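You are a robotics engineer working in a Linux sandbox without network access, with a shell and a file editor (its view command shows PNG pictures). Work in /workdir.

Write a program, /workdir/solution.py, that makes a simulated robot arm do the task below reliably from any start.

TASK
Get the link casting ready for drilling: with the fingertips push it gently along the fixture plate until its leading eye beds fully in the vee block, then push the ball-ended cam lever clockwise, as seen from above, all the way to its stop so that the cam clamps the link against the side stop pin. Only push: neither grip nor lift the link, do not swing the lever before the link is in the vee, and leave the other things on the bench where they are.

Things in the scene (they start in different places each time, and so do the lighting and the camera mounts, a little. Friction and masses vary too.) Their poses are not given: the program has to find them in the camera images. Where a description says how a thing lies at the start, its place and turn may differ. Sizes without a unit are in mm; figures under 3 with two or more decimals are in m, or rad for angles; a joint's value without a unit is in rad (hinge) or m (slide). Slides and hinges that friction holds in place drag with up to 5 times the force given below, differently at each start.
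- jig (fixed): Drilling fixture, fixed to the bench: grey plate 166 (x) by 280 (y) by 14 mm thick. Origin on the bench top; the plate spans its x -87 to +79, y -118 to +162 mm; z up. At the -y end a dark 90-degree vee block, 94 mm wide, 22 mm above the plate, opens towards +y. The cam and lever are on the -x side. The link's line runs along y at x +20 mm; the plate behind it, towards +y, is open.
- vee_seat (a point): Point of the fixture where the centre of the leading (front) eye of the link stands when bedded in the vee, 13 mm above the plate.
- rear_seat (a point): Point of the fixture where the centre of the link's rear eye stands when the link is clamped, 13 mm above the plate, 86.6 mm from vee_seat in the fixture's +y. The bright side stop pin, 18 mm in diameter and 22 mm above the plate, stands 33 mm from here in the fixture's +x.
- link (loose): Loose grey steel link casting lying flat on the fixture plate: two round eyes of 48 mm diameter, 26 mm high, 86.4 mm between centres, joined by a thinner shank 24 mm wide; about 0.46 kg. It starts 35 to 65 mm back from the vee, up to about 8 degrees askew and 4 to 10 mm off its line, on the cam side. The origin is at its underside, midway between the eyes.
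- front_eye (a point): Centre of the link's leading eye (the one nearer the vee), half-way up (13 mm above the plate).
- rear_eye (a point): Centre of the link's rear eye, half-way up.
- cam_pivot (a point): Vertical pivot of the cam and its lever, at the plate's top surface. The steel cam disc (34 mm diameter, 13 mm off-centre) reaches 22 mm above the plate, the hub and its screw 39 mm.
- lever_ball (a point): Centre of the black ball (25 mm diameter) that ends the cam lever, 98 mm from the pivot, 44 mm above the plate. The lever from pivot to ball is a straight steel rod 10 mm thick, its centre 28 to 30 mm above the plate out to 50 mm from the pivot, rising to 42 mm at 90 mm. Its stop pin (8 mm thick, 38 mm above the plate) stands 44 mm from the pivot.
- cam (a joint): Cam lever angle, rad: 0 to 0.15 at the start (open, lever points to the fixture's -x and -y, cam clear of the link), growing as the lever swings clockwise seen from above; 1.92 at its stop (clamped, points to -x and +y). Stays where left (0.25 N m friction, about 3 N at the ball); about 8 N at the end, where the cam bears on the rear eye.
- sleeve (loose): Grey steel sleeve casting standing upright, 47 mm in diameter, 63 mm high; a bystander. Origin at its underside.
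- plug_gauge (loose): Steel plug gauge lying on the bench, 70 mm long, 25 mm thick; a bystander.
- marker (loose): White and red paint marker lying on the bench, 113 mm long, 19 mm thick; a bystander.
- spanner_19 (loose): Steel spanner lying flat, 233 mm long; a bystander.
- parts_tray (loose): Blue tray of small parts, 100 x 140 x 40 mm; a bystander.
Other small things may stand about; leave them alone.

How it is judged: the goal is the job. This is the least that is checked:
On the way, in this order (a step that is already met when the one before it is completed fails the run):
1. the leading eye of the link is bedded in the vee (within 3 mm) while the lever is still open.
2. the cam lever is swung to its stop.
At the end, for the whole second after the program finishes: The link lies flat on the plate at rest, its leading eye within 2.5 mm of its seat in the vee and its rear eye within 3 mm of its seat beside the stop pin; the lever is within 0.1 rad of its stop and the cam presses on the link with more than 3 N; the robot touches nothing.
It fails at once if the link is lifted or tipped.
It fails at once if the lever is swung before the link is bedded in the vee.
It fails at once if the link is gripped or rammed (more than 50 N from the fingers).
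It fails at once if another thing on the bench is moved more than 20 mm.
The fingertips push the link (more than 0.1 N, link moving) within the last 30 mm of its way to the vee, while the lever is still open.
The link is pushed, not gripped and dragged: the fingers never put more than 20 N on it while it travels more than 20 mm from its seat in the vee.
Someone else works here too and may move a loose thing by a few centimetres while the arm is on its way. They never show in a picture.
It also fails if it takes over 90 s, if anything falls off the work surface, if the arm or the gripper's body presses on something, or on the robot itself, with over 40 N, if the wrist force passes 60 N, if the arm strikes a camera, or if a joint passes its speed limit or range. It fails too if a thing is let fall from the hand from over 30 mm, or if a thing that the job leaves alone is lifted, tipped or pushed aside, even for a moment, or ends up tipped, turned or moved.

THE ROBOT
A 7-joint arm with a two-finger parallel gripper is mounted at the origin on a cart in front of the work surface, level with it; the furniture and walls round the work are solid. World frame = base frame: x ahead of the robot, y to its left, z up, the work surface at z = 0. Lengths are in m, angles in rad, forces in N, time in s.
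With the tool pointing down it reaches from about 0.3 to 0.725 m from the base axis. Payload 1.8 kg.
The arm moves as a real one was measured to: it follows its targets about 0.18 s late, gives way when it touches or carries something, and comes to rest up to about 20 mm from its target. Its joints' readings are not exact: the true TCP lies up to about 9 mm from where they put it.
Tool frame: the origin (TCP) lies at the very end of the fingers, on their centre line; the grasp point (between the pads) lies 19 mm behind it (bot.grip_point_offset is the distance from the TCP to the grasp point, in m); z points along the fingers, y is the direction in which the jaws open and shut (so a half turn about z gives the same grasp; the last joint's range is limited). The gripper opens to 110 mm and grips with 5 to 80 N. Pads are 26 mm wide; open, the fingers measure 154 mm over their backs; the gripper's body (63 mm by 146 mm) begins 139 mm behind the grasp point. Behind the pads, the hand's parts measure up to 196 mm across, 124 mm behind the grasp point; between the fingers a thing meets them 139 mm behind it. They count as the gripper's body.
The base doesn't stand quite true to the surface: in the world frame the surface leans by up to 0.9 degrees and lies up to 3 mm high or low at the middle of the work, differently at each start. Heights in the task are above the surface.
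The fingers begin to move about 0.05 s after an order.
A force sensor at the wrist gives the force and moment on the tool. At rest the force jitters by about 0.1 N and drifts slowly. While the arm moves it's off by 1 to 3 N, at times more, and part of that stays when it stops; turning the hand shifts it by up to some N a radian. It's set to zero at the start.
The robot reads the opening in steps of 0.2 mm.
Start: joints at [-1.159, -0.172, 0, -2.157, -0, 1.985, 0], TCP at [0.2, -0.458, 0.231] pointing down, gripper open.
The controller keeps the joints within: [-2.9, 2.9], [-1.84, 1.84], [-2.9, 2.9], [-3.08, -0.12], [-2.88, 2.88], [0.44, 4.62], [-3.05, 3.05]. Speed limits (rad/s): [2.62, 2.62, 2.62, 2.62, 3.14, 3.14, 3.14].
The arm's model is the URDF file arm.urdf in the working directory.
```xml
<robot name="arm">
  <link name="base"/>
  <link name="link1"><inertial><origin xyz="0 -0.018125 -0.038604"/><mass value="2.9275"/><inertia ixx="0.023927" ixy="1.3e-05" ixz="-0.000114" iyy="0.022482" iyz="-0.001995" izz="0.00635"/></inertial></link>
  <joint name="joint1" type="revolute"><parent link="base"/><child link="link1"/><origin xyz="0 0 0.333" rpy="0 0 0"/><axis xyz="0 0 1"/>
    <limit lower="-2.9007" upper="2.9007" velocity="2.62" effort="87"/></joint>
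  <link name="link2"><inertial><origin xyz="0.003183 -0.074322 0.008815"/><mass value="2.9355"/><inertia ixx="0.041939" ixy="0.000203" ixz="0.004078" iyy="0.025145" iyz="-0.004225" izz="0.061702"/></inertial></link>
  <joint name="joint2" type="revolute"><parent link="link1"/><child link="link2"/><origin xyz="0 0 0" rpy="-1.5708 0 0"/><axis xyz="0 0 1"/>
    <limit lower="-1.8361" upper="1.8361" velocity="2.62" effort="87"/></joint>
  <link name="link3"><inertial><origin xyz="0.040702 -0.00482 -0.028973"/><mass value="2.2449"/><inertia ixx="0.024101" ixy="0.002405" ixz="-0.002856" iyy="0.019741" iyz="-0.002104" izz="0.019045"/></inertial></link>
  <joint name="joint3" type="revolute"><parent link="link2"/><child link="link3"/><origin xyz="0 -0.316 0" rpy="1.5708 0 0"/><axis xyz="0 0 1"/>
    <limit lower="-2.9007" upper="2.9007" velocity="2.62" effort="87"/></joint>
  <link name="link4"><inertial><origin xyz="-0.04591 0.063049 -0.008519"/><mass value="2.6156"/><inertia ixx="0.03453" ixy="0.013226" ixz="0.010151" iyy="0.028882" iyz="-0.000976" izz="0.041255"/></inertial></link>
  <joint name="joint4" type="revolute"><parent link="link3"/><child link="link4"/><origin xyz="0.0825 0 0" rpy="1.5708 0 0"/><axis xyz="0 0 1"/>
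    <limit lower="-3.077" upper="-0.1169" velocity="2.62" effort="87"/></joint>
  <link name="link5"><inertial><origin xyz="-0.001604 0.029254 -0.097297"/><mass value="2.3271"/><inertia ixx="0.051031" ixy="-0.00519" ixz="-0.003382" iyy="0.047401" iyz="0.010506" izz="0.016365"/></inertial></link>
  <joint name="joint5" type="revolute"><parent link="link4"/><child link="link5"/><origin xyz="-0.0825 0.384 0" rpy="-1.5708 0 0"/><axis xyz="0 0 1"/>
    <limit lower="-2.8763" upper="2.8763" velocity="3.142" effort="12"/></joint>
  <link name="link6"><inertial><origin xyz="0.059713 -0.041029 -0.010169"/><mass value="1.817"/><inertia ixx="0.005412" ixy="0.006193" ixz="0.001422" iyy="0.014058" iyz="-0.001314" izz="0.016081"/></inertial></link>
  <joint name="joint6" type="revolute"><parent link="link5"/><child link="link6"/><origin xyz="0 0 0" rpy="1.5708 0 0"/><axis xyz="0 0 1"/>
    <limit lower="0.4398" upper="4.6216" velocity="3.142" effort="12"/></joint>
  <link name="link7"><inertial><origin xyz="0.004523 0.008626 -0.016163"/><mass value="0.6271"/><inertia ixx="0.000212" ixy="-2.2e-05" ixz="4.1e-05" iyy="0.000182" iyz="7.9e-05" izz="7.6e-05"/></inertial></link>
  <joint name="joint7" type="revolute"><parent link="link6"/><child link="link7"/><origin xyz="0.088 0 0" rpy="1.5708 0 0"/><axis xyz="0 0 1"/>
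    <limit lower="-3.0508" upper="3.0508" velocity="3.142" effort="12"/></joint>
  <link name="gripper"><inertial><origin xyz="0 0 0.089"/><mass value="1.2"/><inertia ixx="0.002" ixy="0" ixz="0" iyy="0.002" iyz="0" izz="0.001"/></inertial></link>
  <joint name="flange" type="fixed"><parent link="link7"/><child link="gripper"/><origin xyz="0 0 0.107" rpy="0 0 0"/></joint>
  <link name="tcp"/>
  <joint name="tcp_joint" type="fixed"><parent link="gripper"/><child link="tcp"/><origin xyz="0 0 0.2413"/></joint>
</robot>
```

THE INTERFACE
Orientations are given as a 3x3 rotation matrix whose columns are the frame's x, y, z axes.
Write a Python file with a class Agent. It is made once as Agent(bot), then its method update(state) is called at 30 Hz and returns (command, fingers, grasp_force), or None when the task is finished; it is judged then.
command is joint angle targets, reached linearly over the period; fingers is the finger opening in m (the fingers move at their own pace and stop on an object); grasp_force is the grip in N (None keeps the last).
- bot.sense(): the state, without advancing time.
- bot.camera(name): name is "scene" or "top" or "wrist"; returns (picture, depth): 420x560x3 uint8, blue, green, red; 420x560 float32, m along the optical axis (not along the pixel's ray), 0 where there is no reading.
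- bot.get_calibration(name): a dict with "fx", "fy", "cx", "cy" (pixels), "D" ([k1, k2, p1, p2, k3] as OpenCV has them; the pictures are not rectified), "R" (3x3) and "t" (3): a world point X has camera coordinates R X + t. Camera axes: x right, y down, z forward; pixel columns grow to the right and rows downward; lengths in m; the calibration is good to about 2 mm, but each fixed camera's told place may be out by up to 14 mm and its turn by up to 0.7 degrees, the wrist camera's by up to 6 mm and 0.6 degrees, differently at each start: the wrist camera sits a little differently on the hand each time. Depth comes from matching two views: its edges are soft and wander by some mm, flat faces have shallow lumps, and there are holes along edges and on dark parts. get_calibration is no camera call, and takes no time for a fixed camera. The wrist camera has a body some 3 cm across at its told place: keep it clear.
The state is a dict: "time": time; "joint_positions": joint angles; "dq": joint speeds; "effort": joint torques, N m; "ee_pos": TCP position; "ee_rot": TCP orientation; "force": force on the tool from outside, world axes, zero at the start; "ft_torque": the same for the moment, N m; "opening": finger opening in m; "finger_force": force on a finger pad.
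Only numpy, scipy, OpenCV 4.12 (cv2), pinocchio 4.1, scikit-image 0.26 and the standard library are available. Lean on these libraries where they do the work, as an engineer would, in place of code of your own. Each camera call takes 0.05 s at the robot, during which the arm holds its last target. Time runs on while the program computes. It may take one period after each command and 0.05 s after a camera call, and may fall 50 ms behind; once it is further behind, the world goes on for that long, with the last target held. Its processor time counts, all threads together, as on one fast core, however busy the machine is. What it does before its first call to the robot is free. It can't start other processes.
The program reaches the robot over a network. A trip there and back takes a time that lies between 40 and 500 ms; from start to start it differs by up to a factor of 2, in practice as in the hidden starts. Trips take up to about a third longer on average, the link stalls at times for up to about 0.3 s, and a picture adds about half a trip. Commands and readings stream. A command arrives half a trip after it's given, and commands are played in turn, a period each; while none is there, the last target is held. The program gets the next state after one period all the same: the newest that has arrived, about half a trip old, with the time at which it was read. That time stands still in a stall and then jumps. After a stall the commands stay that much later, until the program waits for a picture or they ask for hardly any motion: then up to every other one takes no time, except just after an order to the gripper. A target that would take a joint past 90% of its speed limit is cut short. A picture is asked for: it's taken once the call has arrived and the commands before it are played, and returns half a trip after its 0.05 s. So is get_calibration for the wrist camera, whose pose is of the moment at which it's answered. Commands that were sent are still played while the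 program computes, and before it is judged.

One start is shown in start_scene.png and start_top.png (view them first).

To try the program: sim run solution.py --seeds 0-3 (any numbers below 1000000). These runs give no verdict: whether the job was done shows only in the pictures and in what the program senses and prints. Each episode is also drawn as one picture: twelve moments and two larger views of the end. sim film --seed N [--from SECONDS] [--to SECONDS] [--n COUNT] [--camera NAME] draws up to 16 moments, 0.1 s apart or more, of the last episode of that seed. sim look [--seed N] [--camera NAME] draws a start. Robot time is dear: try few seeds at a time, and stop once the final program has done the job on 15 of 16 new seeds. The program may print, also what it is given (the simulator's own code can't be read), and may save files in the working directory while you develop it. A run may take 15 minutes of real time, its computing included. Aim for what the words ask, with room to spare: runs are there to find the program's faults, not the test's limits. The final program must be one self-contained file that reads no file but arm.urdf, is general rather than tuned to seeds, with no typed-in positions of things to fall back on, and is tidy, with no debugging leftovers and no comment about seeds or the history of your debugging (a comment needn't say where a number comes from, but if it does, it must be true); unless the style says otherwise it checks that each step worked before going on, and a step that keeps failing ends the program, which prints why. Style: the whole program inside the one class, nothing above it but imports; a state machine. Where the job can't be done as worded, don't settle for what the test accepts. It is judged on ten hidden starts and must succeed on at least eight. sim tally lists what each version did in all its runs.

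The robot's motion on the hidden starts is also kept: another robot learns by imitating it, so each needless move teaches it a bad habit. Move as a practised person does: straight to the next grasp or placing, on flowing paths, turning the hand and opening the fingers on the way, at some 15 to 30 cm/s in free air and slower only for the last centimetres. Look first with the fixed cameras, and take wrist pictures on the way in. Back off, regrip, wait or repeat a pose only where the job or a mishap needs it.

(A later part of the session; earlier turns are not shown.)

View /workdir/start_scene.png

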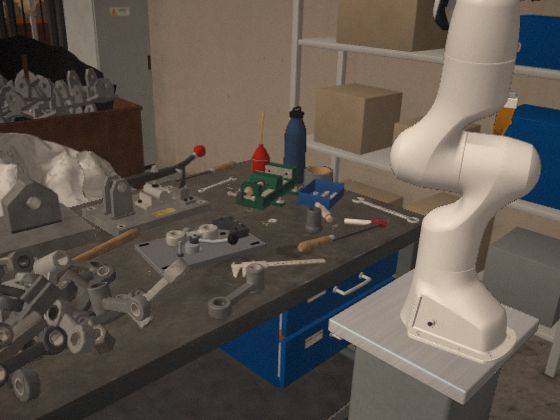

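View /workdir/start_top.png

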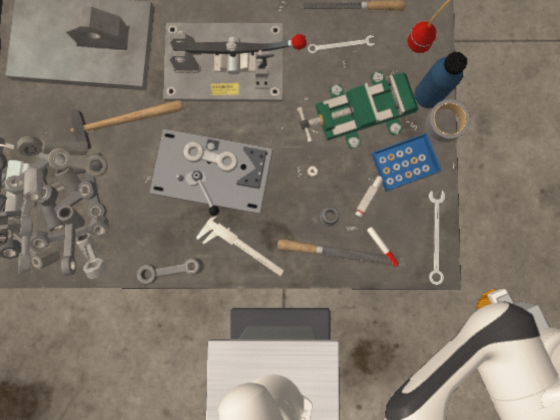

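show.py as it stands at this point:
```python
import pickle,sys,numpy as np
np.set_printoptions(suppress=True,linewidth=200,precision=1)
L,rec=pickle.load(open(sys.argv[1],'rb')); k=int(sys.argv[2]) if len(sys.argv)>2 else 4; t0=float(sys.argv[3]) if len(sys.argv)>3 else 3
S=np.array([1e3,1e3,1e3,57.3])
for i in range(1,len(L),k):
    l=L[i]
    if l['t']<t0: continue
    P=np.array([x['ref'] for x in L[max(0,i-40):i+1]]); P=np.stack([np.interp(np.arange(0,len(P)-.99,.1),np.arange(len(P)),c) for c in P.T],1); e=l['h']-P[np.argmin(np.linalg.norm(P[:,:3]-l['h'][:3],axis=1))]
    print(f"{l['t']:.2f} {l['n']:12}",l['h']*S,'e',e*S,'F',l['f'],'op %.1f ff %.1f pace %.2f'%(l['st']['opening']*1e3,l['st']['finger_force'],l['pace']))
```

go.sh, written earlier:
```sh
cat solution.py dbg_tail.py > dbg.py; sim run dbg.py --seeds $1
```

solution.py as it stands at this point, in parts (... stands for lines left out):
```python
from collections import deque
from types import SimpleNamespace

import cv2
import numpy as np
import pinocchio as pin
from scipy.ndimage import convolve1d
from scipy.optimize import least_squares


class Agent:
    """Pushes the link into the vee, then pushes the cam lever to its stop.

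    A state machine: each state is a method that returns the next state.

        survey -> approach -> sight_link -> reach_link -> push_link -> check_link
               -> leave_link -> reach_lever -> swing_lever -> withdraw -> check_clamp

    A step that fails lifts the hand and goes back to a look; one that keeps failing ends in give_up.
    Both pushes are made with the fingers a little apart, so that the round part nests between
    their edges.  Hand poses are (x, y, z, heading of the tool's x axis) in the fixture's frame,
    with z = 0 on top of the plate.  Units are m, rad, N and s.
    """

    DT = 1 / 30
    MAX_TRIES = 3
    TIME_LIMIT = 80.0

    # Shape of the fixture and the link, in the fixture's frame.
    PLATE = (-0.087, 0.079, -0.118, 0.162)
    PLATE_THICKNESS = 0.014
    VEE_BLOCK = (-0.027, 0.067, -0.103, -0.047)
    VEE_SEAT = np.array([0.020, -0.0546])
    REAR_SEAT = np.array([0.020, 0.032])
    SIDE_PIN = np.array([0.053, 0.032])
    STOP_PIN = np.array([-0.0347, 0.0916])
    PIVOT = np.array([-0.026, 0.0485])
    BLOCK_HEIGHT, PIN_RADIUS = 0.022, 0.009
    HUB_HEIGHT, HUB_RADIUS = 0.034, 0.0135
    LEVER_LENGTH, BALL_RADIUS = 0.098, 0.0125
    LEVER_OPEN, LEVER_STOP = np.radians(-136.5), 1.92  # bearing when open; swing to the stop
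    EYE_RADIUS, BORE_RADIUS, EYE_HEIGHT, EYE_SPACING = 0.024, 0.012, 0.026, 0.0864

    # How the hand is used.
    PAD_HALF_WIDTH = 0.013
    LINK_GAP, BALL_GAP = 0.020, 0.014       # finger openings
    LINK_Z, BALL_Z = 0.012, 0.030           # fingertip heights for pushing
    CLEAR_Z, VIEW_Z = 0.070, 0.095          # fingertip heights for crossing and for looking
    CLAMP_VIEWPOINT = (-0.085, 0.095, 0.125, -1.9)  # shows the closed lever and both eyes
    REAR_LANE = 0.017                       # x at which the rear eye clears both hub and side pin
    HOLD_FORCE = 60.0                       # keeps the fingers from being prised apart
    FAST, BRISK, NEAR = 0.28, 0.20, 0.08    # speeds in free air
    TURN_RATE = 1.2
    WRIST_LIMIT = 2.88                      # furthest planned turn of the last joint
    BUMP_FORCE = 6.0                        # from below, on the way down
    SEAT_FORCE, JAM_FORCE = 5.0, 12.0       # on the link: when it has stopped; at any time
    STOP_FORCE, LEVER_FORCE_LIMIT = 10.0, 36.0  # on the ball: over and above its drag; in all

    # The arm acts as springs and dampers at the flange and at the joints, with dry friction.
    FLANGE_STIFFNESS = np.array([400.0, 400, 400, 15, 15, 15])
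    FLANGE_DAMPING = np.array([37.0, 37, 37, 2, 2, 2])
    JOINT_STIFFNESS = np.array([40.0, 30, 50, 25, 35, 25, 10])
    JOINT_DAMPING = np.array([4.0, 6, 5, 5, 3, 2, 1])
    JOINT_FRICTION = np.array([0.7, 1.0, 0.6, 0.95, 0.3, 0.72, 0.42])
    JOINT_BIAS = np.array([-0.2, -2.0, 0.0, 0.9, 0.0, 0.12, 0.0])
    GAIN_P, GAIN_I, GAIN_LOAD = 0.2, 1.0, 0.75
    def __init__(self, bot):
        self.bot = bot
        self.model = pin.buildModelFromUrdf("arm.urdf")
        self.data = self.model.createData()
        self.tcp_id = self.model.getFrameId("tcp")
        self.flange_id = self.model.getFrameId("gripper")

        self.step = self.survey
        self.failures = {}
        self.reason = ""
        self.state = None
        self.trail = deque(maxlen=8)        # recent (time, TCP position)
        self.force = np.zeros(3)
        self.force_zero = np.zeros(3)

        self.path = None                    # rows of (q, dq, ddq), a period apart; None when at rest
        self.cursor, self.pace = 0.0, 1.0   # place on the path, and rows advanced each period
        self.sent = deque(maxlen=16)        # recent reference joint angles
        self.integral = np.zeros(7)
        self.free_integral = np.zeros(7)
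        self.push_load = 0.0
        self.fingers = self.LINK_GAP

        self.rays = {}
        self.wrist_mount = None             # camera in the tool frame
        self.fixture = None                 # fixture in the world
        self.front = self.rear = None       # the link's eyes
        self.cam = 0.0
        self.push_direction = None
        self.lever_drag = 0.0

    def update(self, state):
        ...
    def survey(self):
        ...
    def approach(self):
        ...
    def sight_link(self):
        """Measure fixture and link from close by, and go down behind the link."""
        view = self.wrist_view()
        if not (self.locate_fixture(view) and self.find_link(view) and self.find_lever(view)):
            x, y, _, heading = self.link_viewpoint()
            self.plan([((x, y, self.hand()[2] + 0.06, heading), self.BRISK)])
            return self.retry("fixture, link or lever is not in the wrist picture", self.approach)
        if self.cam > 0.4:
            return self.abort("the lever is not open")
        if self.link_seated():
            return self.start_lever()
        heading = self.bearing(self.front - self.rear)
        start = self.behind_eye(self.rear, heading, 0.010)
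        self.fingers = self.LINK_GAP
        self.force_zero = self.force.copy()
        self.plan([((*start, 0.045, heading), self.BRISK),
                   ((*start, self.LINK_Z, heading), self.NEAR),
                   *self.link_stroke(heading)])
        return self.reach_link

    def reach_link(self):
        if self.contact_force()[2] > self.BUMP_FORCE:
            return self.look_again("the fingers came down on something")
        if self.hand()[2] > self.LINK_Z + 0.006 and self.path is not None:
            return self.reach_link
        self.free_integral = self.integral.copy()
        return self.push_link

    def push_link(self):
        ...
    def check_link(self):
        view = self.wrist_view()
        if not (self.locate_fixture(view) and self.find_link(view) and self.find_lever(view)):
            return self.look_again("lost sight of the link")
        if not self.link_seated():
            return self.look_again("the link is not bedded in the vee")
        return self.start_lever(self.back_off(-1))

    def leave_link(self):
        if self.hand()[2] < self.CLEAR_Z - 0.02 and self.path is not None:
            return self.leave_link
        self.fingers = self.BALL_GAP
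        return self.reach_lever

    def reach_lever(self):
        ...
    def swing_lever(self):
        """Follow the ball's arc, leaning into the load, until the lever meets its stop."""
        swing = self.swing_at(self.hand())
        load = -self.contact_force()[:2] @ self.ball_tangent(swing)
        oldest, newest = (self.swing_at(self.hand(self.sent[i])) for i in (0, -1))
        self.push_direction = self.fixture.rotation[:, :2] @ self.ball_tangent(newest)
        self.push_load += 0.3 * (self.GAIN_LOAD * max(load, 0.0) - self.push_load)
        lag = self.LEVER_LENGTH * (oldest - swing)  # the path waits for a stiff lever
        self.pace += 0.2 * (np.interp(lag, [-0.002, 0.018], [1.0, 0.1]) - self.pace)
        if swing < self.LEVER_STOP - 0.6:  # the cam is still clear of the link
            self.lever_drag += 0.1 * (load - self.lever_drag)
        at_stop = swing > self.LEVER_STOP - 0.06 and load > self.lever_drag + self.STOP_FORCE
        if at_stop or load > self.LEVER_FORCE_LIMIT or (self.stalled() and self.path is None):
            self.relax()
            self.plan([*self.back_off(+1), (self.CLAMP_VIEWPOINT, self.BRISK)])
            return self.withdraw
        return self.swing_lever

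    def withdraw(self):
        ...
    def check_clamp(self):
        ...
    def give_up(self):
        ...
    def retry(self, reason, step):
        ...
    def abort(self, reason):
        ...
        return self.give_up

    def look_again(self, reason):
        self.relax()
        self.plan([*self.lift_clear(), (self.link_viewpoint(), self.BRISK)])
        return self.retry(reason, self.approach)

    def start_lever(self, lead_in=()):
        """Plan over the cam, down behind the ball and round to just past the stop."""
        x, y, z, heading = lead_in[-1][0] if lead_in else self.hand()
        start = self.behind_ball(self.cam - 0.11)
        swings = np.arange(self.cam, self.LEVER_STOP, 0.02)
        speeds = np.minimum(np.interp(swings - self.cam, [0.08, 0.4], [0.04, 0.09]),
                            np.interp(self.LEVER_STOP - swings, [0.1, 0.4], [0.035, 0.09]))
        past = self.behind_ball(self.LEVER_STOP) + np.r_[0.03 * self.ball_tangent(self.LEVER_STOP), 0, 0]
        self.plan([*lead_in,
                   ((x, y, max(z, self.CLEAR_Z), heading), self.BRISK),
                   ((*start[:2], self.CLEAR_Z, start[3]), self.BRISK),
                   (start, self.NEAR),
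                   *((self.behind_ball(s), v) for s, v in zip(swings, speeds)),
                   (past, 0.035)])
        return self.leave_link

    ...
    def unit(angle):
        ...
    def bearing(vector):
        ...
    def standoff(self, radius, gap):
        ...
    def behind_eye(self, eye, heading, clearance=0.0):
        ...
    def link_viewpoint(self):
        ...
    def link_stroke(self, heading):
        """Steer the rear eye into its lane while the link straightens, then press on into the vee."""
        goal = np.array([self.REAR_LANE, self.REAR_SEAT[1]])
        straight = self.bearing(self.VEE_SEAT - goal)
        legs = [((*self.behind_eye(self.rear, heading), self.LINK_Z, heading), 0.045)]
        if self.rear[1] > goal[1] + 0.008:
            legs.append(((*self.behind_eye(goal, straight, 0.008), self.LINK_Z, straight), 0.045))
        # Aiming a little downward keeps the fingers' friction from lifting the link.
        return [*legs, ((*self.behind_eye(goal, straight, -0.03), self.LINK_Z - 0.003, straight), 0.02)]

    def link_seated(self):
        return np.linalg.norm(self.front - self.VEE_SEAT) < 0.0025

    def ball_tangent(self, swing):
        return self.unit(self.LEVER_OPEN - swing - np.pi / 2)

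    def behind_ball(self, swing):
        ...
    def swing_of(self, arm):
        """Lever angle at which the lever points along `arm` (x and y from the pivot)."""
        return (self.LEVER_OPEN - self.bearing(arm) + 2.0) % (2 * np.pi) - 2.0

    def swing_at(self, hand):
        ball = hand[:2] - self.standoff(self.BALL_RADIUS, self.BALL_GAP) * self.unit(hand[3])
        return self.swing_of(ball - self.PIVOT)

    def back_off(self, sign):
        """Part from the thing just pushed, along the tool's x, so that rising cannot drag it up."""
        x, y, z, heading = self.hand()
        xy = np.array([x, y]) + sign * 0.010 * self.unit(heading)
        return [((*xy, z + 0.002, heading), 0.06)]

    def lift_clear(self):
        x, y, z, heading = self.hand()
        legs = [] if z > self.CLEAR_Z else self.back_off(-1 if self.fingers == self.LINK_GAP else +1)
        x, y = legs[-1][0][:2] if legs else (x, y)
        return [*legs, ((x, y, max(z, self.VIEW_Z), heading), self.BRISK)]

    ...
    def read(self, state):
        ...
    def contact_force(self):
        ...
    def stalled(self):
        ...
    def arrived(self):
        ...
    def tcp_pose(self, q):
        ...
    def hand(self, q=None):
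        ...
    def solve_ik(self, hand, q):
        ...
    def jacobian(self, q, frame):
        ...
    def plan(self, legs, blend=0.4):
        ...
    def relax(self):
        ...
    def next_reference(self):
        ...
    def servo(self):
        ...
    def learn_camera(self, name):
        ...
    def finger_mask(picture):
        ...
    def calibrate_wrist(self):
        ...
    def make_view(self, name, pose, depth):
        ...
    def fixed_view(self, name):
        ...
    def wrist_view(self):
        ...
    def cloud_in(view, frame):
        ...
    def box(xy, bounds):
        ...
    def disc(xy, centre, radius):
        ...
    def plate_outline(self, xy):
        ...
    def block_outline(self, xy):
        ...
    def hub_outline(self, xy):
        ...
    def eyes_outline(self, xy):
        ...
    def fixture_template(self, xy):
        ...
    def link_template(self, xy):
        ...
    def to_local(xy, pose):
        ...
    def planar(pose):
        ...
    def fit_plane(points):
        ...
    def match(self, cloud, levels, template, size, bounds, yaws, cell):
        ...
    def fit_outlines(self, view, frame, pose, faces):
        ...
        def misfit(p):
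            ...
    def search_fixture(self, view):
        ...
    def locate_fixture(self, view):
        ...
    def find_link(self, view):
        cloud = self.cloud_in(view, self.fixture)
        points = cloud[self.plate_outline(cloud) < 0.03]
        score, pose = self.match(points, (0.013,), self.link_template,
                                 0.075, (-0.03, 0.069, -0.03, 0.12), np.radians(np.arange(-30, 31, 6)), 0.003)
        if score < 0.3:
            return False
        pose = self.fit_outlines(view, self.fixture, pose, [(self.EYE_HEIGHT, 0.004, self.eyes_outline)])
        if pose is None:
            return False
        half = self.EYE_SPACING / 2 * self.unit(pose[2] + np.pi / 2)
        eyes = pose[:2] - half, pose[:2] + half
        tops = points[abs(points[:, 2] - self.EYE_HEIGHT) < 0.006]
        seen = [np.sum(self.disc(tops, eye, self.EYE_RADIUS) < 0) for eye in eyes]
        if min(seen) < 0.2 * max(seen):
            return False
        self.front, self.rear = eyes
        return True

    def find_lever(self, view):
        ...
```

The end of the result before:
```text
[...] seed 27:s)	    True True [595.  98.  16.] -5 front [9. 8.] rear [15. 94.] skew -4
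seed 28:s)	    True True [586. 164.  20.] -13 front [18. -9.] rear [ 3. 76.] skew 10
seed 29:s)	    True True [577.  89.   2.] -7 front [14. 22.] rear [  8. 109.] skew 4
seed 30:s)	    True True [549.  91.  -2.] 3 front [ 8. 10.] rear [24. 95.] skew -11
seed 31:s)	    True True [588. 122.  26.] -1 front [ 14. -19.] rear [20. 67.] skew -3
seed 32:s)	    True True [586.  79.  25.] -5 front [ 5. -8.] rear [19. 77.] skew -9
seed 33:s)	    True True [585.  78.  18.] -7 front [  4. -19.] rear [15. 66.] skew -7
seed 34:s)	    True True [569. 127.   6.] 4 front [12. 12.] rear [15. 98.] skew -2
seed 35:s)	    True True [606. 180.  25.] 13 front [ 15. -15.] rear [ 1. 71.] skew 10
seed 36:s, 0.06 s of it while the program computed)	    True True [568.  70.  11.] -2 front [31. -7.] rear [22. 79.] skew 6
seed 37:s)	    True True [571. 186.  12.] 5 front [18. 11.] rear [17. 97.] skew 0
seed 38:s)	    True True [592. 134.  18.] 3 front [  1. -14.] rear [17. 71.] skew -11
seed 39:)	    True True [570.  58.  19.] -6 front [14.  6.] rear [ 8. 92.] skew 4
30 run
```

```bash
cd /workdir; python show.py data/r8079.pkl 3 5.8 2>/dev/null| head -16; python - <<'E'
s=open('solution.py').read()
def rep(a,b,n=1):
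    global s
    assert s.count(a)==n,(a,s.count(a))
    s=s.replace(a,b)
rep('''    A step that fails lifts''','''    A link too askew to enter the vee is first pushed straight (sight_link -> nudge_link -> sight_link).
    A step that fails lifts''')
rep("    Both pushes are made with","    The two main pushes are made with")
rep('''        heading = self.bearing(self.front - self.rear)
        start = self.behind_eye(self.rear, heading, 0.010)
        self.fingers = self.LINK_GAP
        self.force_zero = self.force.copy()
''','''        if not self.will_enter_vee():
            return self.start_nudge()
        heading = self.bearing(self.front - self.rear)
        start = self.behind_eye(self.rear, heading, 0.010)
        self.fingers, self.pushing_side = self.LINK_GAP, +1
''')
rep('''        if self.cam > 0.4:
''','''        self.force_zero = self.force.copy()
        if self.cam > 0.4:
''')
rep('''    def reach_link(self):
''','''    def nudge_link(self):
        if np.linalg.norm(self.contact_force()) > self.BUMP_FORCE + 2:
            return self.look_again("the fingers met something while straightening the link")
        return self.sight_link if self.arrived() else self.nudge_link

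    def reach_link(self):
''')
rep("self.start_lever(self.back_off(-1))","self.start_lever(self.back_off())")
rep("self.back_off(+1), (self.CL","self.back_off(), (self.CL")
rep("        self.fingers = self.BALL_GAP\n","        self.fingers, self.pushing_side = self.BALL_GAP, -1\n")
rep("def back_off(self, sign):","def back_off(self):")
rep("np.array([x, y]) + sign * 0.010","np.array([x, y]) - self.pushing_side * 0.010")
rep("self.back_off(-1 if self.fingers == self.LINK_GAP else +1)","self.back_off()")
rep('''        self.fingers = self.LINK_GAP

''','''        self.fingers = self.LINK_GAP
        self.pushing_side = 0               # +1 or -1: the side of the tool's x axis that pushes
        self.nudges = 0

''')
rep('''    def start_lever(self''','''    def start_nudge(self):
        """Plan to push the leading eye sideways into the lane with the back of the shut fingers."""
        self.nudges += 1
        if self.nudges > self.MAX_TRIES:
            return self.abort("the link stays askew")
        room, start, end, heading = max(self.nudge_options(), key=lambda option: option[0])
        if room < 0:
            return self.abort("there is no room for the fingers beside the link")
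        self.fingers, self.pushing_side = self.SHUT_GAP, 0
        self.plan([((*start, self.CLEAR_Z - 0.01, heading), self.BRISK),
                   ((*start, self.NUDGE_Z, heading), self.NEAR),
                   ((*start, self.NUDGE_Z, heading), self.NEAR),
                   ((*end, self.NUDGE_Z, heading), 0.04),
                   ((*end, 0.05, heading), self.BRISK),
                   (self.link_viewpoint(), self.BRISK)])
        return self.nudge_link

    def start_lever(self'''.replace("                   ((*start, self.NUDGE_Z, heading), self.NEAR),\n"*2,"                   ((*start, self.NUDGE_Z, heading), self.NEAR),\n"))
rep('''    def link_seated(self):
''','''    def will_enter_vee(self):
        """Forecast the push: the leading eye runs along the link's axis, as a trailer does when
        reversed.  It must meet a face of the vee, and not so squarely that it sticks."""
        front = self.front
        for rear in np.linspace(self.rear, (self.REAR_LANE, self.REAR_SEAT[1]), 60):
            heading = self.bearing(front - rear)
            front = rear + self.EYE_SPACING * self.unit(heading)
            if front[1] < 0 and self.block_outline(front) < self.EYE_RADIUS:
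                break
        offset = front[0] - self.VEE_SEAT[0]
        outward = np.sign(offset) * (heading + np.pi / 2)
        strictness = 2.5 if self.NOT_BEDDED in self.failures else 1.0
        return strictness * max(abs(offset) / 0.024, outward / 0.26) < 1

    def nudge_options(self):
        """Ways to stand beside the leading eye, as (room to spare, start, end, heading)."""
        travel = np.array([self.REAR_LANE - self.front[0], 0.0])
        side = np.sign(travel[0])
        rod = self.PIVOT + np.outer(np.linspace(0, self.LEVER_LENGTH, 40), self.unit(self.LEVER_OPEN - self.cam))
        corners = np.array([(x, y) for x in (-1, 0, 1) for y in (-1, 1)])
        for turn in np.radians(np.arange(-40, 41, 10)):
            facing, across = side * self.unit(turn), self.unit(turn - np.pi / 2)
            for shift in (-0.005, 0.0, 0.005):
                touch = self.front - (self.EYE_RADIUS + self.SHUT_HALF_THICKNESS) * facing + shift * across
                start, end = touch - 0.007 * facing, touch + travel
                outline = corners @ [self.PAD_HALF_WIDTH * across, (self.SHUT_HALF_THICKNESS + 0.004) * facing]
                swept = (np.linspace(start, end, 8)[:, None] + outline).reshape(-1, 2)
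                room = min(self.block_outline(swept).min(), self.hub_outline(swept).min(),
                           cdist(swept, rod).min() - self.ROD_RADIUS, 0.008)
                yield room - 0.003 * abs(turn) - 0.1 * abs(shift), start, end, turn - np.pi / 2

    def link_seated(self):
''')
rep('self.look_again("the link is not bedded in the vee")','self.look_again(self.NOT_BEDDED)')
rep("    TIME_LIMIT = 80.0\n","    TIME_LIMIT = 80.0\n    NOT_BEDDED = \"the link is not bedded in the vee\"\n")
rep("from scipy.optimize import least_squares\n","from scipy.optimize import least_squares\nfrom scipy.spatial.distance import cdist\n")
rep("LEVER_LENGTH, BALL_RADIUS = 0.098, 0.0125","LEVER_LENGTH, ROD_RADIUS, BALL_RADIUS = 0.098, 0.005, 0.0125")
rep('''    LINK_GAP, BALL_GAP = 0.020, 0.014       # finger openings
    LINK_Z, BALL_Z = 0.012, 0.030           # fingertip heights for pushing
''','''    SHUT_HALF_THICKNESS = 0.008             # of the tapered fingers, level with the link's top
    LINK_GAP, BALL_GAP, SHUT_GAP = 0.020, 0.014, 0.002  # finger openings
    LINK_Z, BALL_Z, NUDGE_Z = 0.012, 0.030, 0.012       # fingertip heights for pushing
''')
rep("np.arange(-30, 31, 6)","np.arange(-36, 37, 6)")
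open('solution.py','w').write(s)
E
python - <<'E'
import numpy as np
from solution import Agent
a=Agent(None); a.cam=0
for f,r in [((25,-15),(5,69)),((-4,-1),(22,81)),((-12,4),(23,83)),((-12,-2),(16,80)),((8,9),(37,90)),((4,0),(17,85)),((8,10),(24,95)),((4,-19),(15,66)),((1,-14),(17,71)),((.5,-12.9),(15.6,72.2)),((5,-8),(19,77)),((31,-7),(22,79)),((-15.5,-24.6),(14,56)),((-14,12),(20,91)),((-10,-19),(16,63)),((42,-10),(8,70)),((10,6),(7,92))]:
    a.front,a.rear=np.array(f)/1e3,np.array(r)/1e3; o=max(a.nudge_options(),key=lambda o:o[0]); print(f,r,a.will_enter_vee(),round(o[0]*1e3,1),(o[1]*1e3).round(),(o[2]*1e3).round(),round(np.degrees(o[3])))
E
sh go.sh 8; sh go.sh 15
```

```text
5.88 push_link    [ 21.3 101.1   8.2 -96.8] e [ 0.5 -0.1 -3.8  1.2] F [ 0.2  0.9 -0.6] op 20.0 ff 0.5 pace 1.00
5.97 push_link    [ 20.3  97.7   8.4 -95.3] e [ 0.2 -0.1 -3.6  1.5] F [ 0.   1.  -0.5] op 20.0 ff 0.3 pace 1.00
6.08 push_link    [ 19.   93.2   8.7 -93.6] e [-0.1 -0.  -3.3  1.4] F [ 0.3  0.8 -0.7] op 20.0 ff 0.7 pace 1.00
6.17 push_link    [ 18.   88.7   9.  -92.1] e [-0.2  0.1 -3.   1.2] F [ 0.2  0.6 -0.8] op 20.0 ff 0.4 pace 1.00
6.28 push_link    [ 17.4  84.9   9.4 -90.6] e [-0.1 -0.  -2.6  1.3] F [ 0.2  1.  -0.6] op 20.0 ff 0.3 pace 1.00
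6.38 push_link    [ 16.4  81.4   9.7 -89.5] e [-0.4  0.1 -2.3  1. ] F [-0.1  1.  -0.8] op 20.0 ff 0.5 pace 1.00
6.47 push_link    [ 15.6  78.5   9.8 -89. ] e [-0.6  0.2 -2.2  0.5] F [-0.   1.  -0.8] op 20.0 ff 0.6 pace 1.00
6.58 push_link    [ 15.6  76.1   9.8 -89. ] e [-0.3  0.1 -2.2 -0.3] F [-0.   1.3 -0.6] op 20.0 ff 0.6 pace 1.00
6.67 push_link    [ 15.9  74.4   9.7 -89.2] e [ 0.2  0.1 -2.2 -0.9] F [-0.1  1.5 -0.5] op 20.0 ff 0.7 pace 1.00
6.78 push_link    [ 16.2  72.4   9.6 -89.1] e [ 0.6  0.1 -2.2 -1.1] F [-0.2  1.3 -0.7] op 20.0 ff 0.7 pace 1.00
6.88 push_link    [ 16.4  70.6   9.7 -88.9] e [ 0.7  0.2 -2.  -0.9] F [-0.2  1.3 -0.6] op 20.0 ff 0.8 pace 1.00
6.97 push_link    [ 16.6  68.8   9.7 -88.7] e [ 0.8  0.2 -1.8 -0.7] F [-0.1  1.4 -0.6] op 20.0 ff 0.9 pace 1.00
7.08 push_link    [ 16.7  68.1   9.7 -88.5] e [ 1.   0.2 -1.7 -0.5] F [-0.5  3.5 -0.9] op 20.0 ff 1.9 pace 1.00
7.17 push_link    [ 16.7  68.1   9.8 -88.4] e [ 0.9  0.2 -1.7 -0.3] F [-0.1  3.7 -1.1] op 20.0 ff 2.2 pace 1.00
7.28 push_link    [ 16.6  67.9   9.8 -88.3] e [ 0.8  0.2 -1.7 -0.2] F [ 0.2  4.5 -1.3] op 20.0 ff 2.5 pace 1.00
7.38 check_link   [ 17.   66.1  10.7 -88.3] e [-0.1  0.1  0.1  0.1] F [ 0.4  4.5 -1.3] op 20.0 ff 3.0 pace 1.00
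(25, -15) (5, 69) True 8.0 [ 64. -15.] [ 49. -15.] -90
(-4, -1) (22, 81) False 7.0 [-42. -13.] [-14. -11.] -80
(-12, 4) (23, 83) False 6.5 [-47. -14.] [-11. -12.] -70
(-12, -2) (16, 80) False 7.0 [-49. -15.] [-13. -13.] -70
(8, 9) (37, 90) False 7.5 [-30.   2.] [-15.   3.] -80
(4, 0) (17, 85) True 7.5 [-35.  -5.] [-15.  -5.] -90
(8, 10) (24, 95) True 7.0 [-30.  -2.] [-14.  -0.] -80
(4, -19) (15, 66) True 8.0 [-35. -19.] [-15. -19.] -90
(1, -14) (17, 71) True 8.0 [-38. -14.] [-15. -14.] -90
(0.5, -12.9) (15.6, 72.2) True 8.0 [-38. -13.] [-15. -13.] -90
(5, -8) (19, 77) True 8.0 [-34.  -8.] [-15.  -8.] -90
(31, -7) (22, 79) True 8.0 [70. -7.] [49. -7.] -90
(-15.5, -24.6) (14, 56) False 8.0 [-54. -25.] [-15. -25.] -90
(-14, 12) (20, 91) False 5.9 [-45. -12.] [-8. -8.] -60
(-10, -19) (16, 63) False 8.0 [-49. -19.] [-15. -19.] -90
(42, -10) (8, 70) False 8.0 [ 81. -10.] [ 49. -10.] -90
(10, 6) (7, 92) True 7.5 [-29.   1.] [-15.   1.] -90
seed 8: ran (21.27 s, 0.47 s of it while the program computed)
  peaks (forces smoothed over 0.04 s; joint_speed as a share of its limit): {'wrist_N': 26.22, 'joint_speed': 0.44}
  printed:
    0.0 survey>approach fx [615.1  88.   19.5] 8.0 front [-8.7 -1. ] rear [19.4 80.7] cam 0.000
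    4.1 sight_link>nudge_link fx [618.   88.3  16.4] 7.6 front [-12.2  -2.1] rear [15.9 79.6] cam 0.008
    8.1 sight_link>reach_link fx [617.7  90.4  16.8] 7.5 front [11.9 -0.2] rear [12.7 86.2] cam 0.003
    12.1 push_link>check_link hand [ 17.   65.2  10.8 -87.9] F [-0.4  5.1  0.1] swing 3.141
    12.1 check_link>leave_link fx [618.3  89.1  15.5] 7.7 front [ 19.9 -55. ] rear [17.9 31.4] cam 0.002
    18.4 swing_lever>withdraw hand [ -84.   129.4   31.  -149.7] F [-18.   -3.7   8.1] swing 1.943
    Done: the link is in the vee and clamped.
    19.5 check_clamp>END fx [618.   89.2  16.9] 8.4 front [ 19.6 -55.4] rear [19.6 31. ] cam 1.904
    data/r8048.pkl
seed 8 drawn, picture: /workdir/pics/film_51_8.png
1 run
seed 15: ran (20.42 s, 0.33 s of it while the program computed)
  peaks (forces smoothed over 0.04 s; joint_speed as a share of its limit): {'wrist_N': 22.29, 'joint_speed': 0.4}
  printed:
    0.0 survey>approach fx [552.   66.8  17.3] -12.0 front [-13.5   1.4] rear [20.4 80.9] cam 0.000
    3.9 sight_link>nudge_link fx [553.7  54.   15.1] -13.4 front [-6.9  1.8] rear [17.2 84.7] cam 0.052
    7.6 sight_link>reach_link fx [554.3  56.2  15.3] -13.5 front [14.5  0.7] rear [11.7 87.1] cam 0.046
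    11.7 push_link>check_link hand [ 16.2  64.   10.7 -87.7] F [-0.6  5.3 -0.9] swing 3.146
    11.7 check_link>leave_link fx [553.3  55.4  14.3] -13.2 front [ 19.7 -55. ] rear [17.2 31.4] cam 0.056
    17.7 swing_lever>withdraw hand [ -82.1  121.8   29.8 -129.7] F [-15.1  -4.7   6.1] swing 1.907
    Done: the link is in the vee and clamped.
    18.8 check_clamp>END fx [553.7  55.4  17.6] -13.0 front [ 19.5 -55.6] rear [19.4 30.8] cam 1.906
    data/r6792.pkl
seed 15 drawn, picture: /workdir/pics/film_52_15.png
1 run
```

```bash
cd /workdir; python show.py data/r8048.pkl 3 4.3 2>/dev/null| head -75; sim film --seed 8 --from 4.5 --to 8.3 --n 12 --camera wrist
```

```text
4.66 nudge_link   [ 16.9 113.9  95.  -89.5] e [-1.7  3.4 -0.9  0.5] F [-0.2 -0.2  0.1] op 20.0 ff 0.0 pace 1.00
4.76 nudge_link   [ 16.9 113.9  95.  -89.5] e [-1.7  3.4 -0.9  0.5] F [-0.4 -0.3  0.3] op 20.0 ff 0.0 pace 1.00
4.87 nudge_link   [ 17.  113.7  95.  -89.5] e [-1.6  3.2 -0.8  0.5] F [-0.4 -0.3  0.4] op 5.2 ff 0.0 pace 1.00
4.96 nudge_link   [ 16.5 112.   94.7 -89.4] e [-2.1  1.5 -1.2  0.5] F [-0.3  0.5  0.7] op 2.4 ff 0.0 pace 1.00
5.06 nudge_link   [ 13.2 105.   93.1 -88.6] e [-1.3  0.5 -3.2  1.2] F [-0.   0.7  0.6] op 2.0 ff 0.0 pace 1.00
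5.17 nudge_link   [  6.6  90.6  89.4 -86.5] e [ 1.1  1.  -3.8  0.1] F [-0.   0.5  0.4] op 2.0 ff 0.0 pace 1.00
5.26 nudge_link   [ -0.4  75.3  85.2 -84. ] e [ 1.4  0.  -3.5  0.2] F [-0.2  0.2  0. ] op 2.0 ff 0.0 pace 1.00
5.37 nudge_link   [ -9.4  56.   80.  -81. ] e [ 2.  -0.4 -2.8  0.3] F [-0.7 -0.3 -0.2] op 2.0 ff 0.0 pace 1.00
5.47 nudge_link   [-18.3  38.4  75.1 -78.4] e [ 2.3 -0.3 -2.   0.2] F [-0.2 -0.7 -0.2] op 2.0 ff 0.0 pace 1.00
5.57 nudge_link   [-27.5  21.3  70.3 -75.7] e [ 1.9 -0.4 -1.4  0.1] F [-0.4 -0.7  0.1] op 2.0 ff 0.0 pace 1.00
5.67 nudge_link   [-36.5   5.3  65.3 -73.1] e [ 1.3 -0.3 -1.1  0.2] F [-1.  -1.4  0.1] op 2.0 ff 0.0 pace 1.00
5.77 nudge_link   [-43.8  -7.   59.7 -71.1] e [ 0.7  0.3 -1.   0.2] F [-0.9 -1.5 -0. ] op 2.0 ff 0.0 pace 1.00
5.86 nudge_link   [-47.5 -12.6  53.5 -70.2] e [ 0.4  1.1 -0.9  0.1] F [-0.4 -1.5  0.3] op 2.0 ff 0.0 pace 1.00
5.97 nudge_link   [-49.2 -13.8  45.9 -70.1] e [-0.4  1.6 -0.  -0.1] F [-0.4 -1.3  0.4] op 2.0 ff 0.0 pace 1.00
6.06 nudge_link   [-49.6 -13.7  39.3 -70.1] e [-0.8  1.8  0.1 -0.1] F [-0.5 -1.2  0.2] op 2.0 ff 0.0 pace 1.00
6.17 nudge_link   [-49.7 -13.4  31.3 -70.1] e [-0.9  2.1 -0.  -0.1] F [-0.2 -0.7  0.3] op 2.0 ff 0.0 pace 1.00
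6.27 nudge_link   [-49.3 -13.2  23.7 -70.1] e [-0.5  2.3  0.1 -0. ] F [-0.7 -0.3  0.2] op 2.0 ff 0.0 pace 1.00
6.35 nudge_link   [-48.3 -13.   18.4 -70. ] e [ 0.1  2.4  0.1 -0. ] F [-0.1  0.1 -0.2] op 2.0 ff 0.0 pace 1.00
6.47 nudge_link   [-45.8 -13.   14.1 -70. ] e [ 0.4  2.3  0.8 -0. ] F [-0.5 -0.5 -0.2] op 2.0 ff 0.0 pace 1.00
6.57 nudge_link   [-41.4 -12.9  13.3 -70. ] e [-0.1  2.   1.3 -0. ] F [-0.8 -0.9  0.3] op 2.0 ff 0.6 pace 1.00
6.67 nudge_link   [-37.8 -13.3  13.2 -70.1] e [-0.   1.4  1.2 -0.1] F [-0.7 -1.   0.6] op 2.0 ff 0.4 pace 1.00
6.77 nudge_link   [-34.  -13.7  13.2 -70.1] e [ 0.   0.8  1.2 -0.1] F [-0.7 -1.   0.6] op 2.0 ff 0.4 pace 1.00
6.87 nudge_link   [-30.2 -13.8  13.2 -70.1] e [-0.   0.4  1.2 -0.1] F [-0.8 -1.2  0.6] op 2.0 ff 0.4 pace 1.00
6.97 nudge_link   [-26.1 -13.9  13.2 -70.1] e [ 0.1  0.   1.2 -0.1] F [-0.7 -1.   0.8] op 2.0 ff 0.4 pace 1.00
7.07 nudge_link   [-22.1 -14.   13.1 -70.1] e [-0.  -0.3  1.1 -0.1] F [-0.5 -0.8  0.4] op 2.0 ff 0.3 pace 1.00
7.17 nudge_link   [-18.  -14.1  13.8 -70.1] e [-0.6 -0.7  0.9 -0.1] F [-0.5 -0.6  0. ] op 2.0 ff 0.1 pace 1.00
7.27 nudge_link   [-14.3 -14.2  18.6 -70.1] e [ 0.2 -1.1  0.  -0.1] F [-0.4 -0.7 -1.4] op 2.0 ff 0.0 pace 1.00
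7.36 nudge_link   [-11.5 -13.8  28.4 -70.2] e [ 1.6 -1.3  0.  -0.1] F [-0.1 -1.2 -1.1] op 2.0 ff 0.0 pace 1.00
7.46 nudge_link   [ -9.5  -8.9  41.7 -70.8] e [ 2.3 -0.2 -0.2 -0.1] F [-0.7 -1.7  0.5] op 2.0 ff 0.0 pace 1.00
7.56 nudge_link   [ -6.8   3.   52.8 -72.8] e [ 2.2  0.2 -1.4 -0.2] F [-0.5 -1.5  1.5] op 2.0 ff 0.0 pace 1.00
7.67 nudge_link   [ -2.7  21.5  61.6 -75.9] e [ 1.9  0.1 -1.  -0.3] F [-0.4 -0.9  0.5] op 2.0 ff 0.0 pace 1.00
7.76 nudge_link   [  0.6  38.4  68.7 -78.7] e [ 1.2 -0.1 -0.3 -0.3] F [-0.2  0.2  0.3] op 2.0 ff 0.0 pace 1.00
7.87 nudge_link   [  4.5  58.4  76.9 -82. ] e [ 0.3 -0.3  0.5 -0.3] F [-0.2  0.1  0.7] op 2.0 ff 0.0 pace 1.00
7.97 nudge_link   [  8.3  76.3  84.1 -84.9] e [-0.2 -0.7  1.1 -0.2] F [-0.4 -0.3  0.5] op 2.0 ff 0.0 pace 1.00
8.07 nudge_link   [ 11.8  92.2  90.1 -87.6] e [-0.4 -0.6  1.3 -0.3] F [-0.3  0.6  0.6] op 2.0 ff 0.0 pace 1.00
8.45 reach_link   [ 15.1 105.   93.7 -89.7] e [ 0.2 -0.2  0.3 -0.4] F [-0.2 -0.7 -0.2] op 2.0 ff 0.0 pace 1.00
8.55 reach_link   [ 15.1 105.   93.8 -89.7] e [ 0.2 -0.1  0.4 -0.4] F [-0.2 -0.9 -0.2] op 5.0 ff 0.0 pace 1.00
8.66 reach_link   [ 15.  105.   93.7 -89.7] e [ 0.1 -0.1  0.3 -0.4] F [-0.2 -1.  -0. ] op 18.4 ff 0.0 pace 1.00
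8.76 reach_link   [ 14.2 105.5  91.1 -89.6] e [-0.7  0.8 -2.2 -0.4] F [-0.1 -1.2  1. ] op 19.7 ff 0.0 pace 1.00
8.86 reach_link   [ 13.3 109.4  81.7 -89.6] e [-2.  -3.4 -1.5  0.4] F [ 0.1 -1.4  1.1] op 20.0 ff 0.0 pace 1.00
8.96 reach_link   [ 12.8 116.4  66.3 -89.7] e [-1.8 -3.5 -1.8  0.4] F [ 0.7 -1.6  0.3] op 20.0 ff 0.0 pace 1.00
9.06 reach_link   [ 12.5 123.1  50.9 -90. ] e [-1.2 -3.5 -1.5  0.4] F [ 0.3 -0.8 -0.5] op 20.0 ff 0.0 pace 1.00
9.15 reach_link   [ 12.5 127.   39.9 -90.1] e [-0.7 -3.1 -0.7  0.3] F [-0.1 -0.9 -0.5] op 20.0 ff 0.0 pace 1.00
9.26 reach_link   [ 12.7 128.2  30.3 -90.2] e [-0.5 -2.8 -0.1  0.4] F [-0.4 -0.4 -0.6] op 20.0 ff 0.0 pace 1.00
9.36 reach_link   [ 12.8 128.4  22.9 -90.1] e [-0.3 -2.5  0.1  0.4] F [-0.  -0.8  0.1] op 20.0 ff 0.0 pace 1.00
9.45 reach_link   [ 12.9 128.3  17.3 -90.2] e [-0.2 -1.9  0.6  0.3] F [-0.4 -0.7 -0.8] op 20.0 ff 0.0 pace 1.00
9.55 push_link    [ 12.9 126.5  13.7 -90.3] e [-0.1 -0.3  1.1  0.2] F [-0.6 -0.2 -0.9] op 20.0 ff 0.0 pace 1.00
9.66 push_link    [ 13.  122.5  12.3 -90.4] e [-0.1  0.   0.3  0.1] F [-0.3 -0.8 -0.3] op 20.0 ff 0.0 pace 1.00
9.75 push_link    [ 13.3 118.6  11.7 -90.3] e [ 0.1  0.1 -0.3  0. ] F [-0.1 -0.6  0.2] op 20.0 ff 0.0 pace 1.00
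9.86 push_link    [ 13.9 114.6  11.3 -90.1] e [ 0.5  0.1 -0.7  0.1] F [-0.1 -0.3  0.5] op 20.0 ff 0.5 pace 1.00
9.96 push_link    [ 14.4 110.8  11.2 -89.8] e [ 0.8 -0.  -0.8  0.1] F [-0.   0.   0.4] op 20.0 ff 0.4 pace 1.00
10.06 push_link    [ 14.7 106.4  11.2 -89.6] e [ 0.9  0.1 -0.8  0.1] F [-0.3 -0.1  0.1] op 20.0 ff 0.4 pace 1.00
10.16 push_link    [ 14.9 101.6  11.2 -89.4] e [ 0.8 -0.  -0.8  0.1] F [-0.5 -0.2  0.1] op 20.0 ff 0.4 pace 1.00
10.25 push_link    [ 15.   97.2  11.2 -89.2] e [ 0.7  0.  -0.8  0.1] F [-0.  -0.3  0.1] op 20.0 ff 0.4 pace 1.00
10.35 push_link    [ 15.1  92.4  11.1 -88.9] e [ 0.5  0.  -0.9  0. ] F [ 0.  -0.3 -0. ] op 20.0 ff 0.4 pace 1.00
10.45 push_link    [ 15.1  87.7  11.1 -88.7] e [ 0.2  0.  -0.9  0. ] F [-0.2 -0.2 -0.1] op 20.0 ff 0.4 pace 1.00
10.56 push_link    [ 15.1  82.8  11.1 -88.4] e [-0.   0.  -0.9  0. ] F [-0.5 -0.3 -0.3] op 20.0 ff 0.4 pace 1.00
10.66 push_link    [ 15.   78.3  11.  -88.2] e [-0.3  0.  -0.9  0. ] F [-0.3 -0.2  0.1] op 20.0 ff 0.3 pace 1.00
10.75 push_link    [ 15.2  74.8  11.  -88. ] e [-0.3  0.  -0.9  0. ] F [-0.1 -0.5 -0.2] op 20.0 ff 0.3 pace 1.00
10.85 push_link    [ 15.7  71.9  10.9 -88. ] e [ 0.   0.1 -0.8  0.1] F [-0.3 -0.6 -0.2] op 20.0 ff 0.4 pace 1.00
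10.95 push_link    [ 16.2  69.7  10.9 -88. ] e [ 0.5  0.  -0.7  0.1] F [-0.5 -0.2 -0.1] op 20.0 ff 0.6 pace 1.00
11.02 push_link    [ 16.5  68.6  10.8 -88. ] e [ 0.8  0.1 -0.7  0. ] F [-0.2  0.2  0.2] op 20.0 ff 0.6 pace 1.00
11.02 push_link    [ 16.5  68.6  10.8 -88. ] e [ 0.8  0.1 -0.7  0. ] F [-0.2  0.4  0.2] op 20.0 ff 0.6 pace 1.00
11.25 push_link    [ 17.1  65.9  10.7 -88. ] e [ 1.2  0.1 -0.6  0. ] F [-0.2  0.8  0. ] op 20.0 ff 1.0 pace 1.00
11.36 push_link    [ 17.   65.9  10.8 -88. ] e [ 1.2  0.1 -0.5  0.1] F [-0.1  1.  -0.3] op 20.0 ff 1.0 pace 1.00
11.45 push_link    [ 17.   65.8  10.7 -88. ] e [ 1.2  0.1 -0.5  0.1] F [-0.1  1.4 -0.3] op 20.0 ff 1.2 pace 1.00
11.56 push_link    [ 17.1  65.7  10.8 -87.9] e [ 1.2  0.1 -0.5  0.1] F [-0.   2.  -0.2] op 20.0 ff 1.5 pace 1.00
11.66 push_link    [ 17.   65.6  10.7 -87.9] e [ 1.1  0.1 -0.5  0.1] F [-0.1  2.5 -0.3] op 20.0 ff 1.9 pace 1.00
11.76 push_link    [ 17.   65.5  10.8 -87.9] e [ 1.1  0.1 -0.5  0.1] F [-0.1  3.2 -0.2] op 20.0 ff 2.1 pace 1.00
11.85 push_link    [ 17.   65.4  10.8 -87.9] e [ 1.1  0.1 -0.5  0.1] F [-0.2  3.7 -0. ] op 20.0 ff 2.3 pace 1.00
11.95 push_link    [ 17.   65.3  10.8 -87.9] e [ 1.2  0.1 -0.5  0.1] F [-0.3  4.3  0.1] op 20.0 ff 2.7 pace 1.00
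12.06 push_link    [ 17.   65.2  10.8 -87.9] e [ 0.  0.  0. -0.] F [-0.4  5.1  0.1] op 20.0 ff 3.1 pace 1.00
12.62 leave_link   [ 16.4  69.7  12.  -87.9] e [0.6 0.8 0.4 0.2] F [-0.2  0.1 -0.2] op 20.0 ff 0.0 pace 1.00
12.73 leave_link   [ 16.3  70.   12.  -87.8] e [-0.4  2.4 -0.2  0.2] F [-0.1 -0.8 -0.2] op 20.0 ff 0.0 pace 1.00
12.83 leave_link   [ 16.4  69.1  12.  -87.9] e [-0.2  0.1 -0.5  0.1] F [-0.  -1.1 -0.1] op 20.0 ff 0.0 pace 1.00
picture: /workdir/pics/part_0_8.png
```

View /workdir/pics/part_0_8.png

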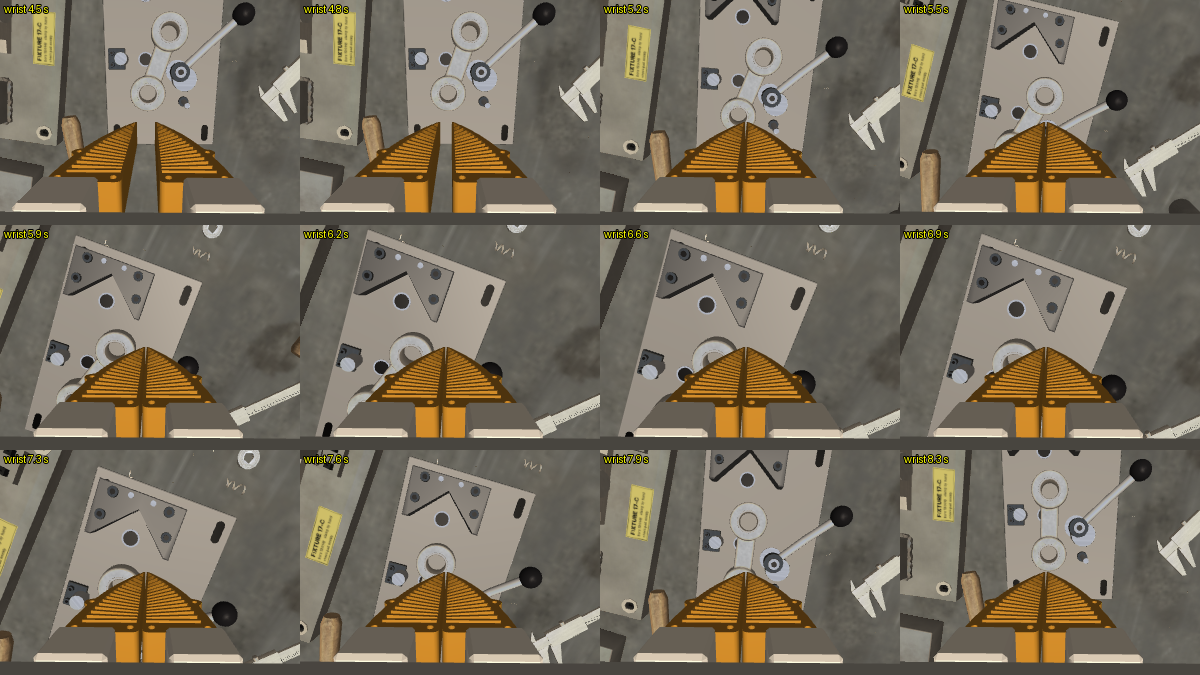

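```bash
cd /workdir; python - <<'E'
s=open('solution.py').read()
def rep(a,b,n=1):
    global s
    assert s.count(a)==n,(a,s.count(a))
    s=s.replace(a,b)
rep("self.BUMP_FORCE + 2","self.BUMP_FORCE")
rep("BUMP_FORCE = 6.0                        # from below, on the way down","BUMP_FORCE = 7.0                        # a touch where none is expected")
rep("straight, -0.03), self.LINK_Z - 0.003, straight), 0.02)","straight, -0.035), self.LINK_Z - 0.003, straight), 0.03)")
rep("SEAT_FORCE, JAM_FORCE = 5.0","SEAT_FORCE, JAM_FORCE = 4.5")
open('solution.py','w').write(s)
E
cat solution.py dbg_tail.py > inj1.py; cp inj1.py inj2.py
cat >> inj1.py <<'E'
_D=Agent
class Agent(_D):
    once=True
    def will_enter_vee(s): return super().will_enter_vee() or not s.failures
    def swing_lever(s):
        s.LEVER_FORCE_LIMIT=36
        if s.once and s.swing_at(s.hand())>1.3: s.once=False; s.LEVER_FORCE_LIMIT=0
        return super().swing_lever()
E
cat >> inj2.py <<'E'
_D=Agent
class Agent(_D):
    k=0
    def find_link(s,v):
        r=super().find_link(v); s.k+=1
        if s.k==1: s.front=s.front+[0,-.045]; s.rear=s.rear+[0,-.045]
        if s.k==3: s.front=s.front+[0,-.025]; s.rear=s.rear+[0,-.025]
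        return r
E
sim run inj1.py --seeds 8; sim run inj2.py --seeds 29
```

```text
seed 8: ran (26.92 s, 0.72 s of it while the program computed)
  peaks (forces smoothed over 0.04 s; joint_speed as a share of its limit): {'wrist_N': 22.71, 'joint_speed': 0.52}
  printed:
    0.0 survey>approach fx [615.1  88.   19.5] 8.0 front [-8.7 -1. ] rear [19.4 80.7] cam 0.000
    4.1 sight_link>reach_link fx [618.   88.3  16.4] 7.6 front [-12.2  -2.1] rear [15.9 79.6] cam 0.008
    6.8 push_link>check_link hand [ 22.2  92.6  10.  -91.3] F [ 1.3  6.3 -1.1] swing 2.956
    Trying again: the link is not bedded in the vee.
    6.8 check_link>approach fx [618.3  88.7  15.9] 8.2 front [-15.3 -24.5] rear [14.6 56.6] cam 0.008
    8.1 sight_link>nudge_link fx [616.2  87.2  16.4] 7.6 front [-15.8 -25. ] rear [14.4 55.9] cam -0.002
    11.9 sight_link>reach_link fx [618.2  90.7  16.7] 7.7 front [ 11.1 -27.4] rear [ 8.5 59. ] cam -0.006
    14.8 push_link>check_link hand [ 16.   65.   11.7 -87.7] F [-0.3  4.5 -0.6] swing 3.131
    14.8 check_link>leave_link fx [618.3  89.7  15.7] 7.7 front [ 19.7 -54.8] rear [17.4 31.6] cam 0.007
    19.5 swing_lever>withdraw hand [-122.7   80.5   31.4 -121.3] F [-4.9 -5.1  2. ] swing 1.310
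    Trying again: the lever is short of its stop.
    20.5 check_clamp>reach_lever fx [617.2  89.1  15.6] 7.9 front [ 19.7 -54.9] rear [17.1 31.5] cam 1.561
    24.1 swing_lever>withdraw hand [ -81.   129.1   30.1 -149.8] F [-17.3  -3.9   4. ] swing 1.970
    Done: the link is in the vee and clamped.
    25.3 check_clamp>END fx [617.4  89.6  16.9] 8.4 front [ 19.5 -55.5] rear [19.5 30.9] cam 1.907
    data/r8048.pkl
seed 8 drawn, picture: /workdir/pics/film_53_8.png
1 run
seed 29: ran (17.68 s, 0.49 s of it while the program computed)
  peaks (forces smoothed over 0.04 s; joint_speed as a share of its limit): {'wrist_N': 28.58, 'joint_speed': 0.44}
  printed:
    0.0 survey>approach fx [580.1  88.2   1.9] -4.0 front [ 13.2 -25. ] rear [11.3 61.4] cam 0.000
    3.9 sight_link>reach_link fx [587.   80.4  16.7] -6.5 front [10.5 18.7] rear [  8.  105.1] cam -0.011
    7.7 push_link>check_link hand [ 16.3  66.8  10.8 -87.8] F [-1.   4.5 -0.6] swing 3.112
    Trying again: the link is not bedded in the vee.
    7.7 check_link>approach fx [586.   81.2  15.6] -6.4 front [ 19.8 -79.9] rear [17.8  6.5] cam -0.008
    9.2 sight_link>leave_link fx [585.7  79.5  16. ] -6.6 front [ 19.8 -55.8] rear [17.5 30.5] cam -0.014
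    14.9 swing_lever>withdraw hand [ -81.1  126.5   31.1 -134.8] F [-22.6  -4.6   8.3] swing 1.942
    Done: the link is in the vee and clamped.
    16.0 check_clamp>END fx [586.5  81.9  18.8] -6.1 front [ 19.5 -55.5] rear [19.5 30.9] cam 1.910
    data/r8182.pkl
seed 29 drawn, picture: /workdir/pics/film_54_29.png
1 run
```

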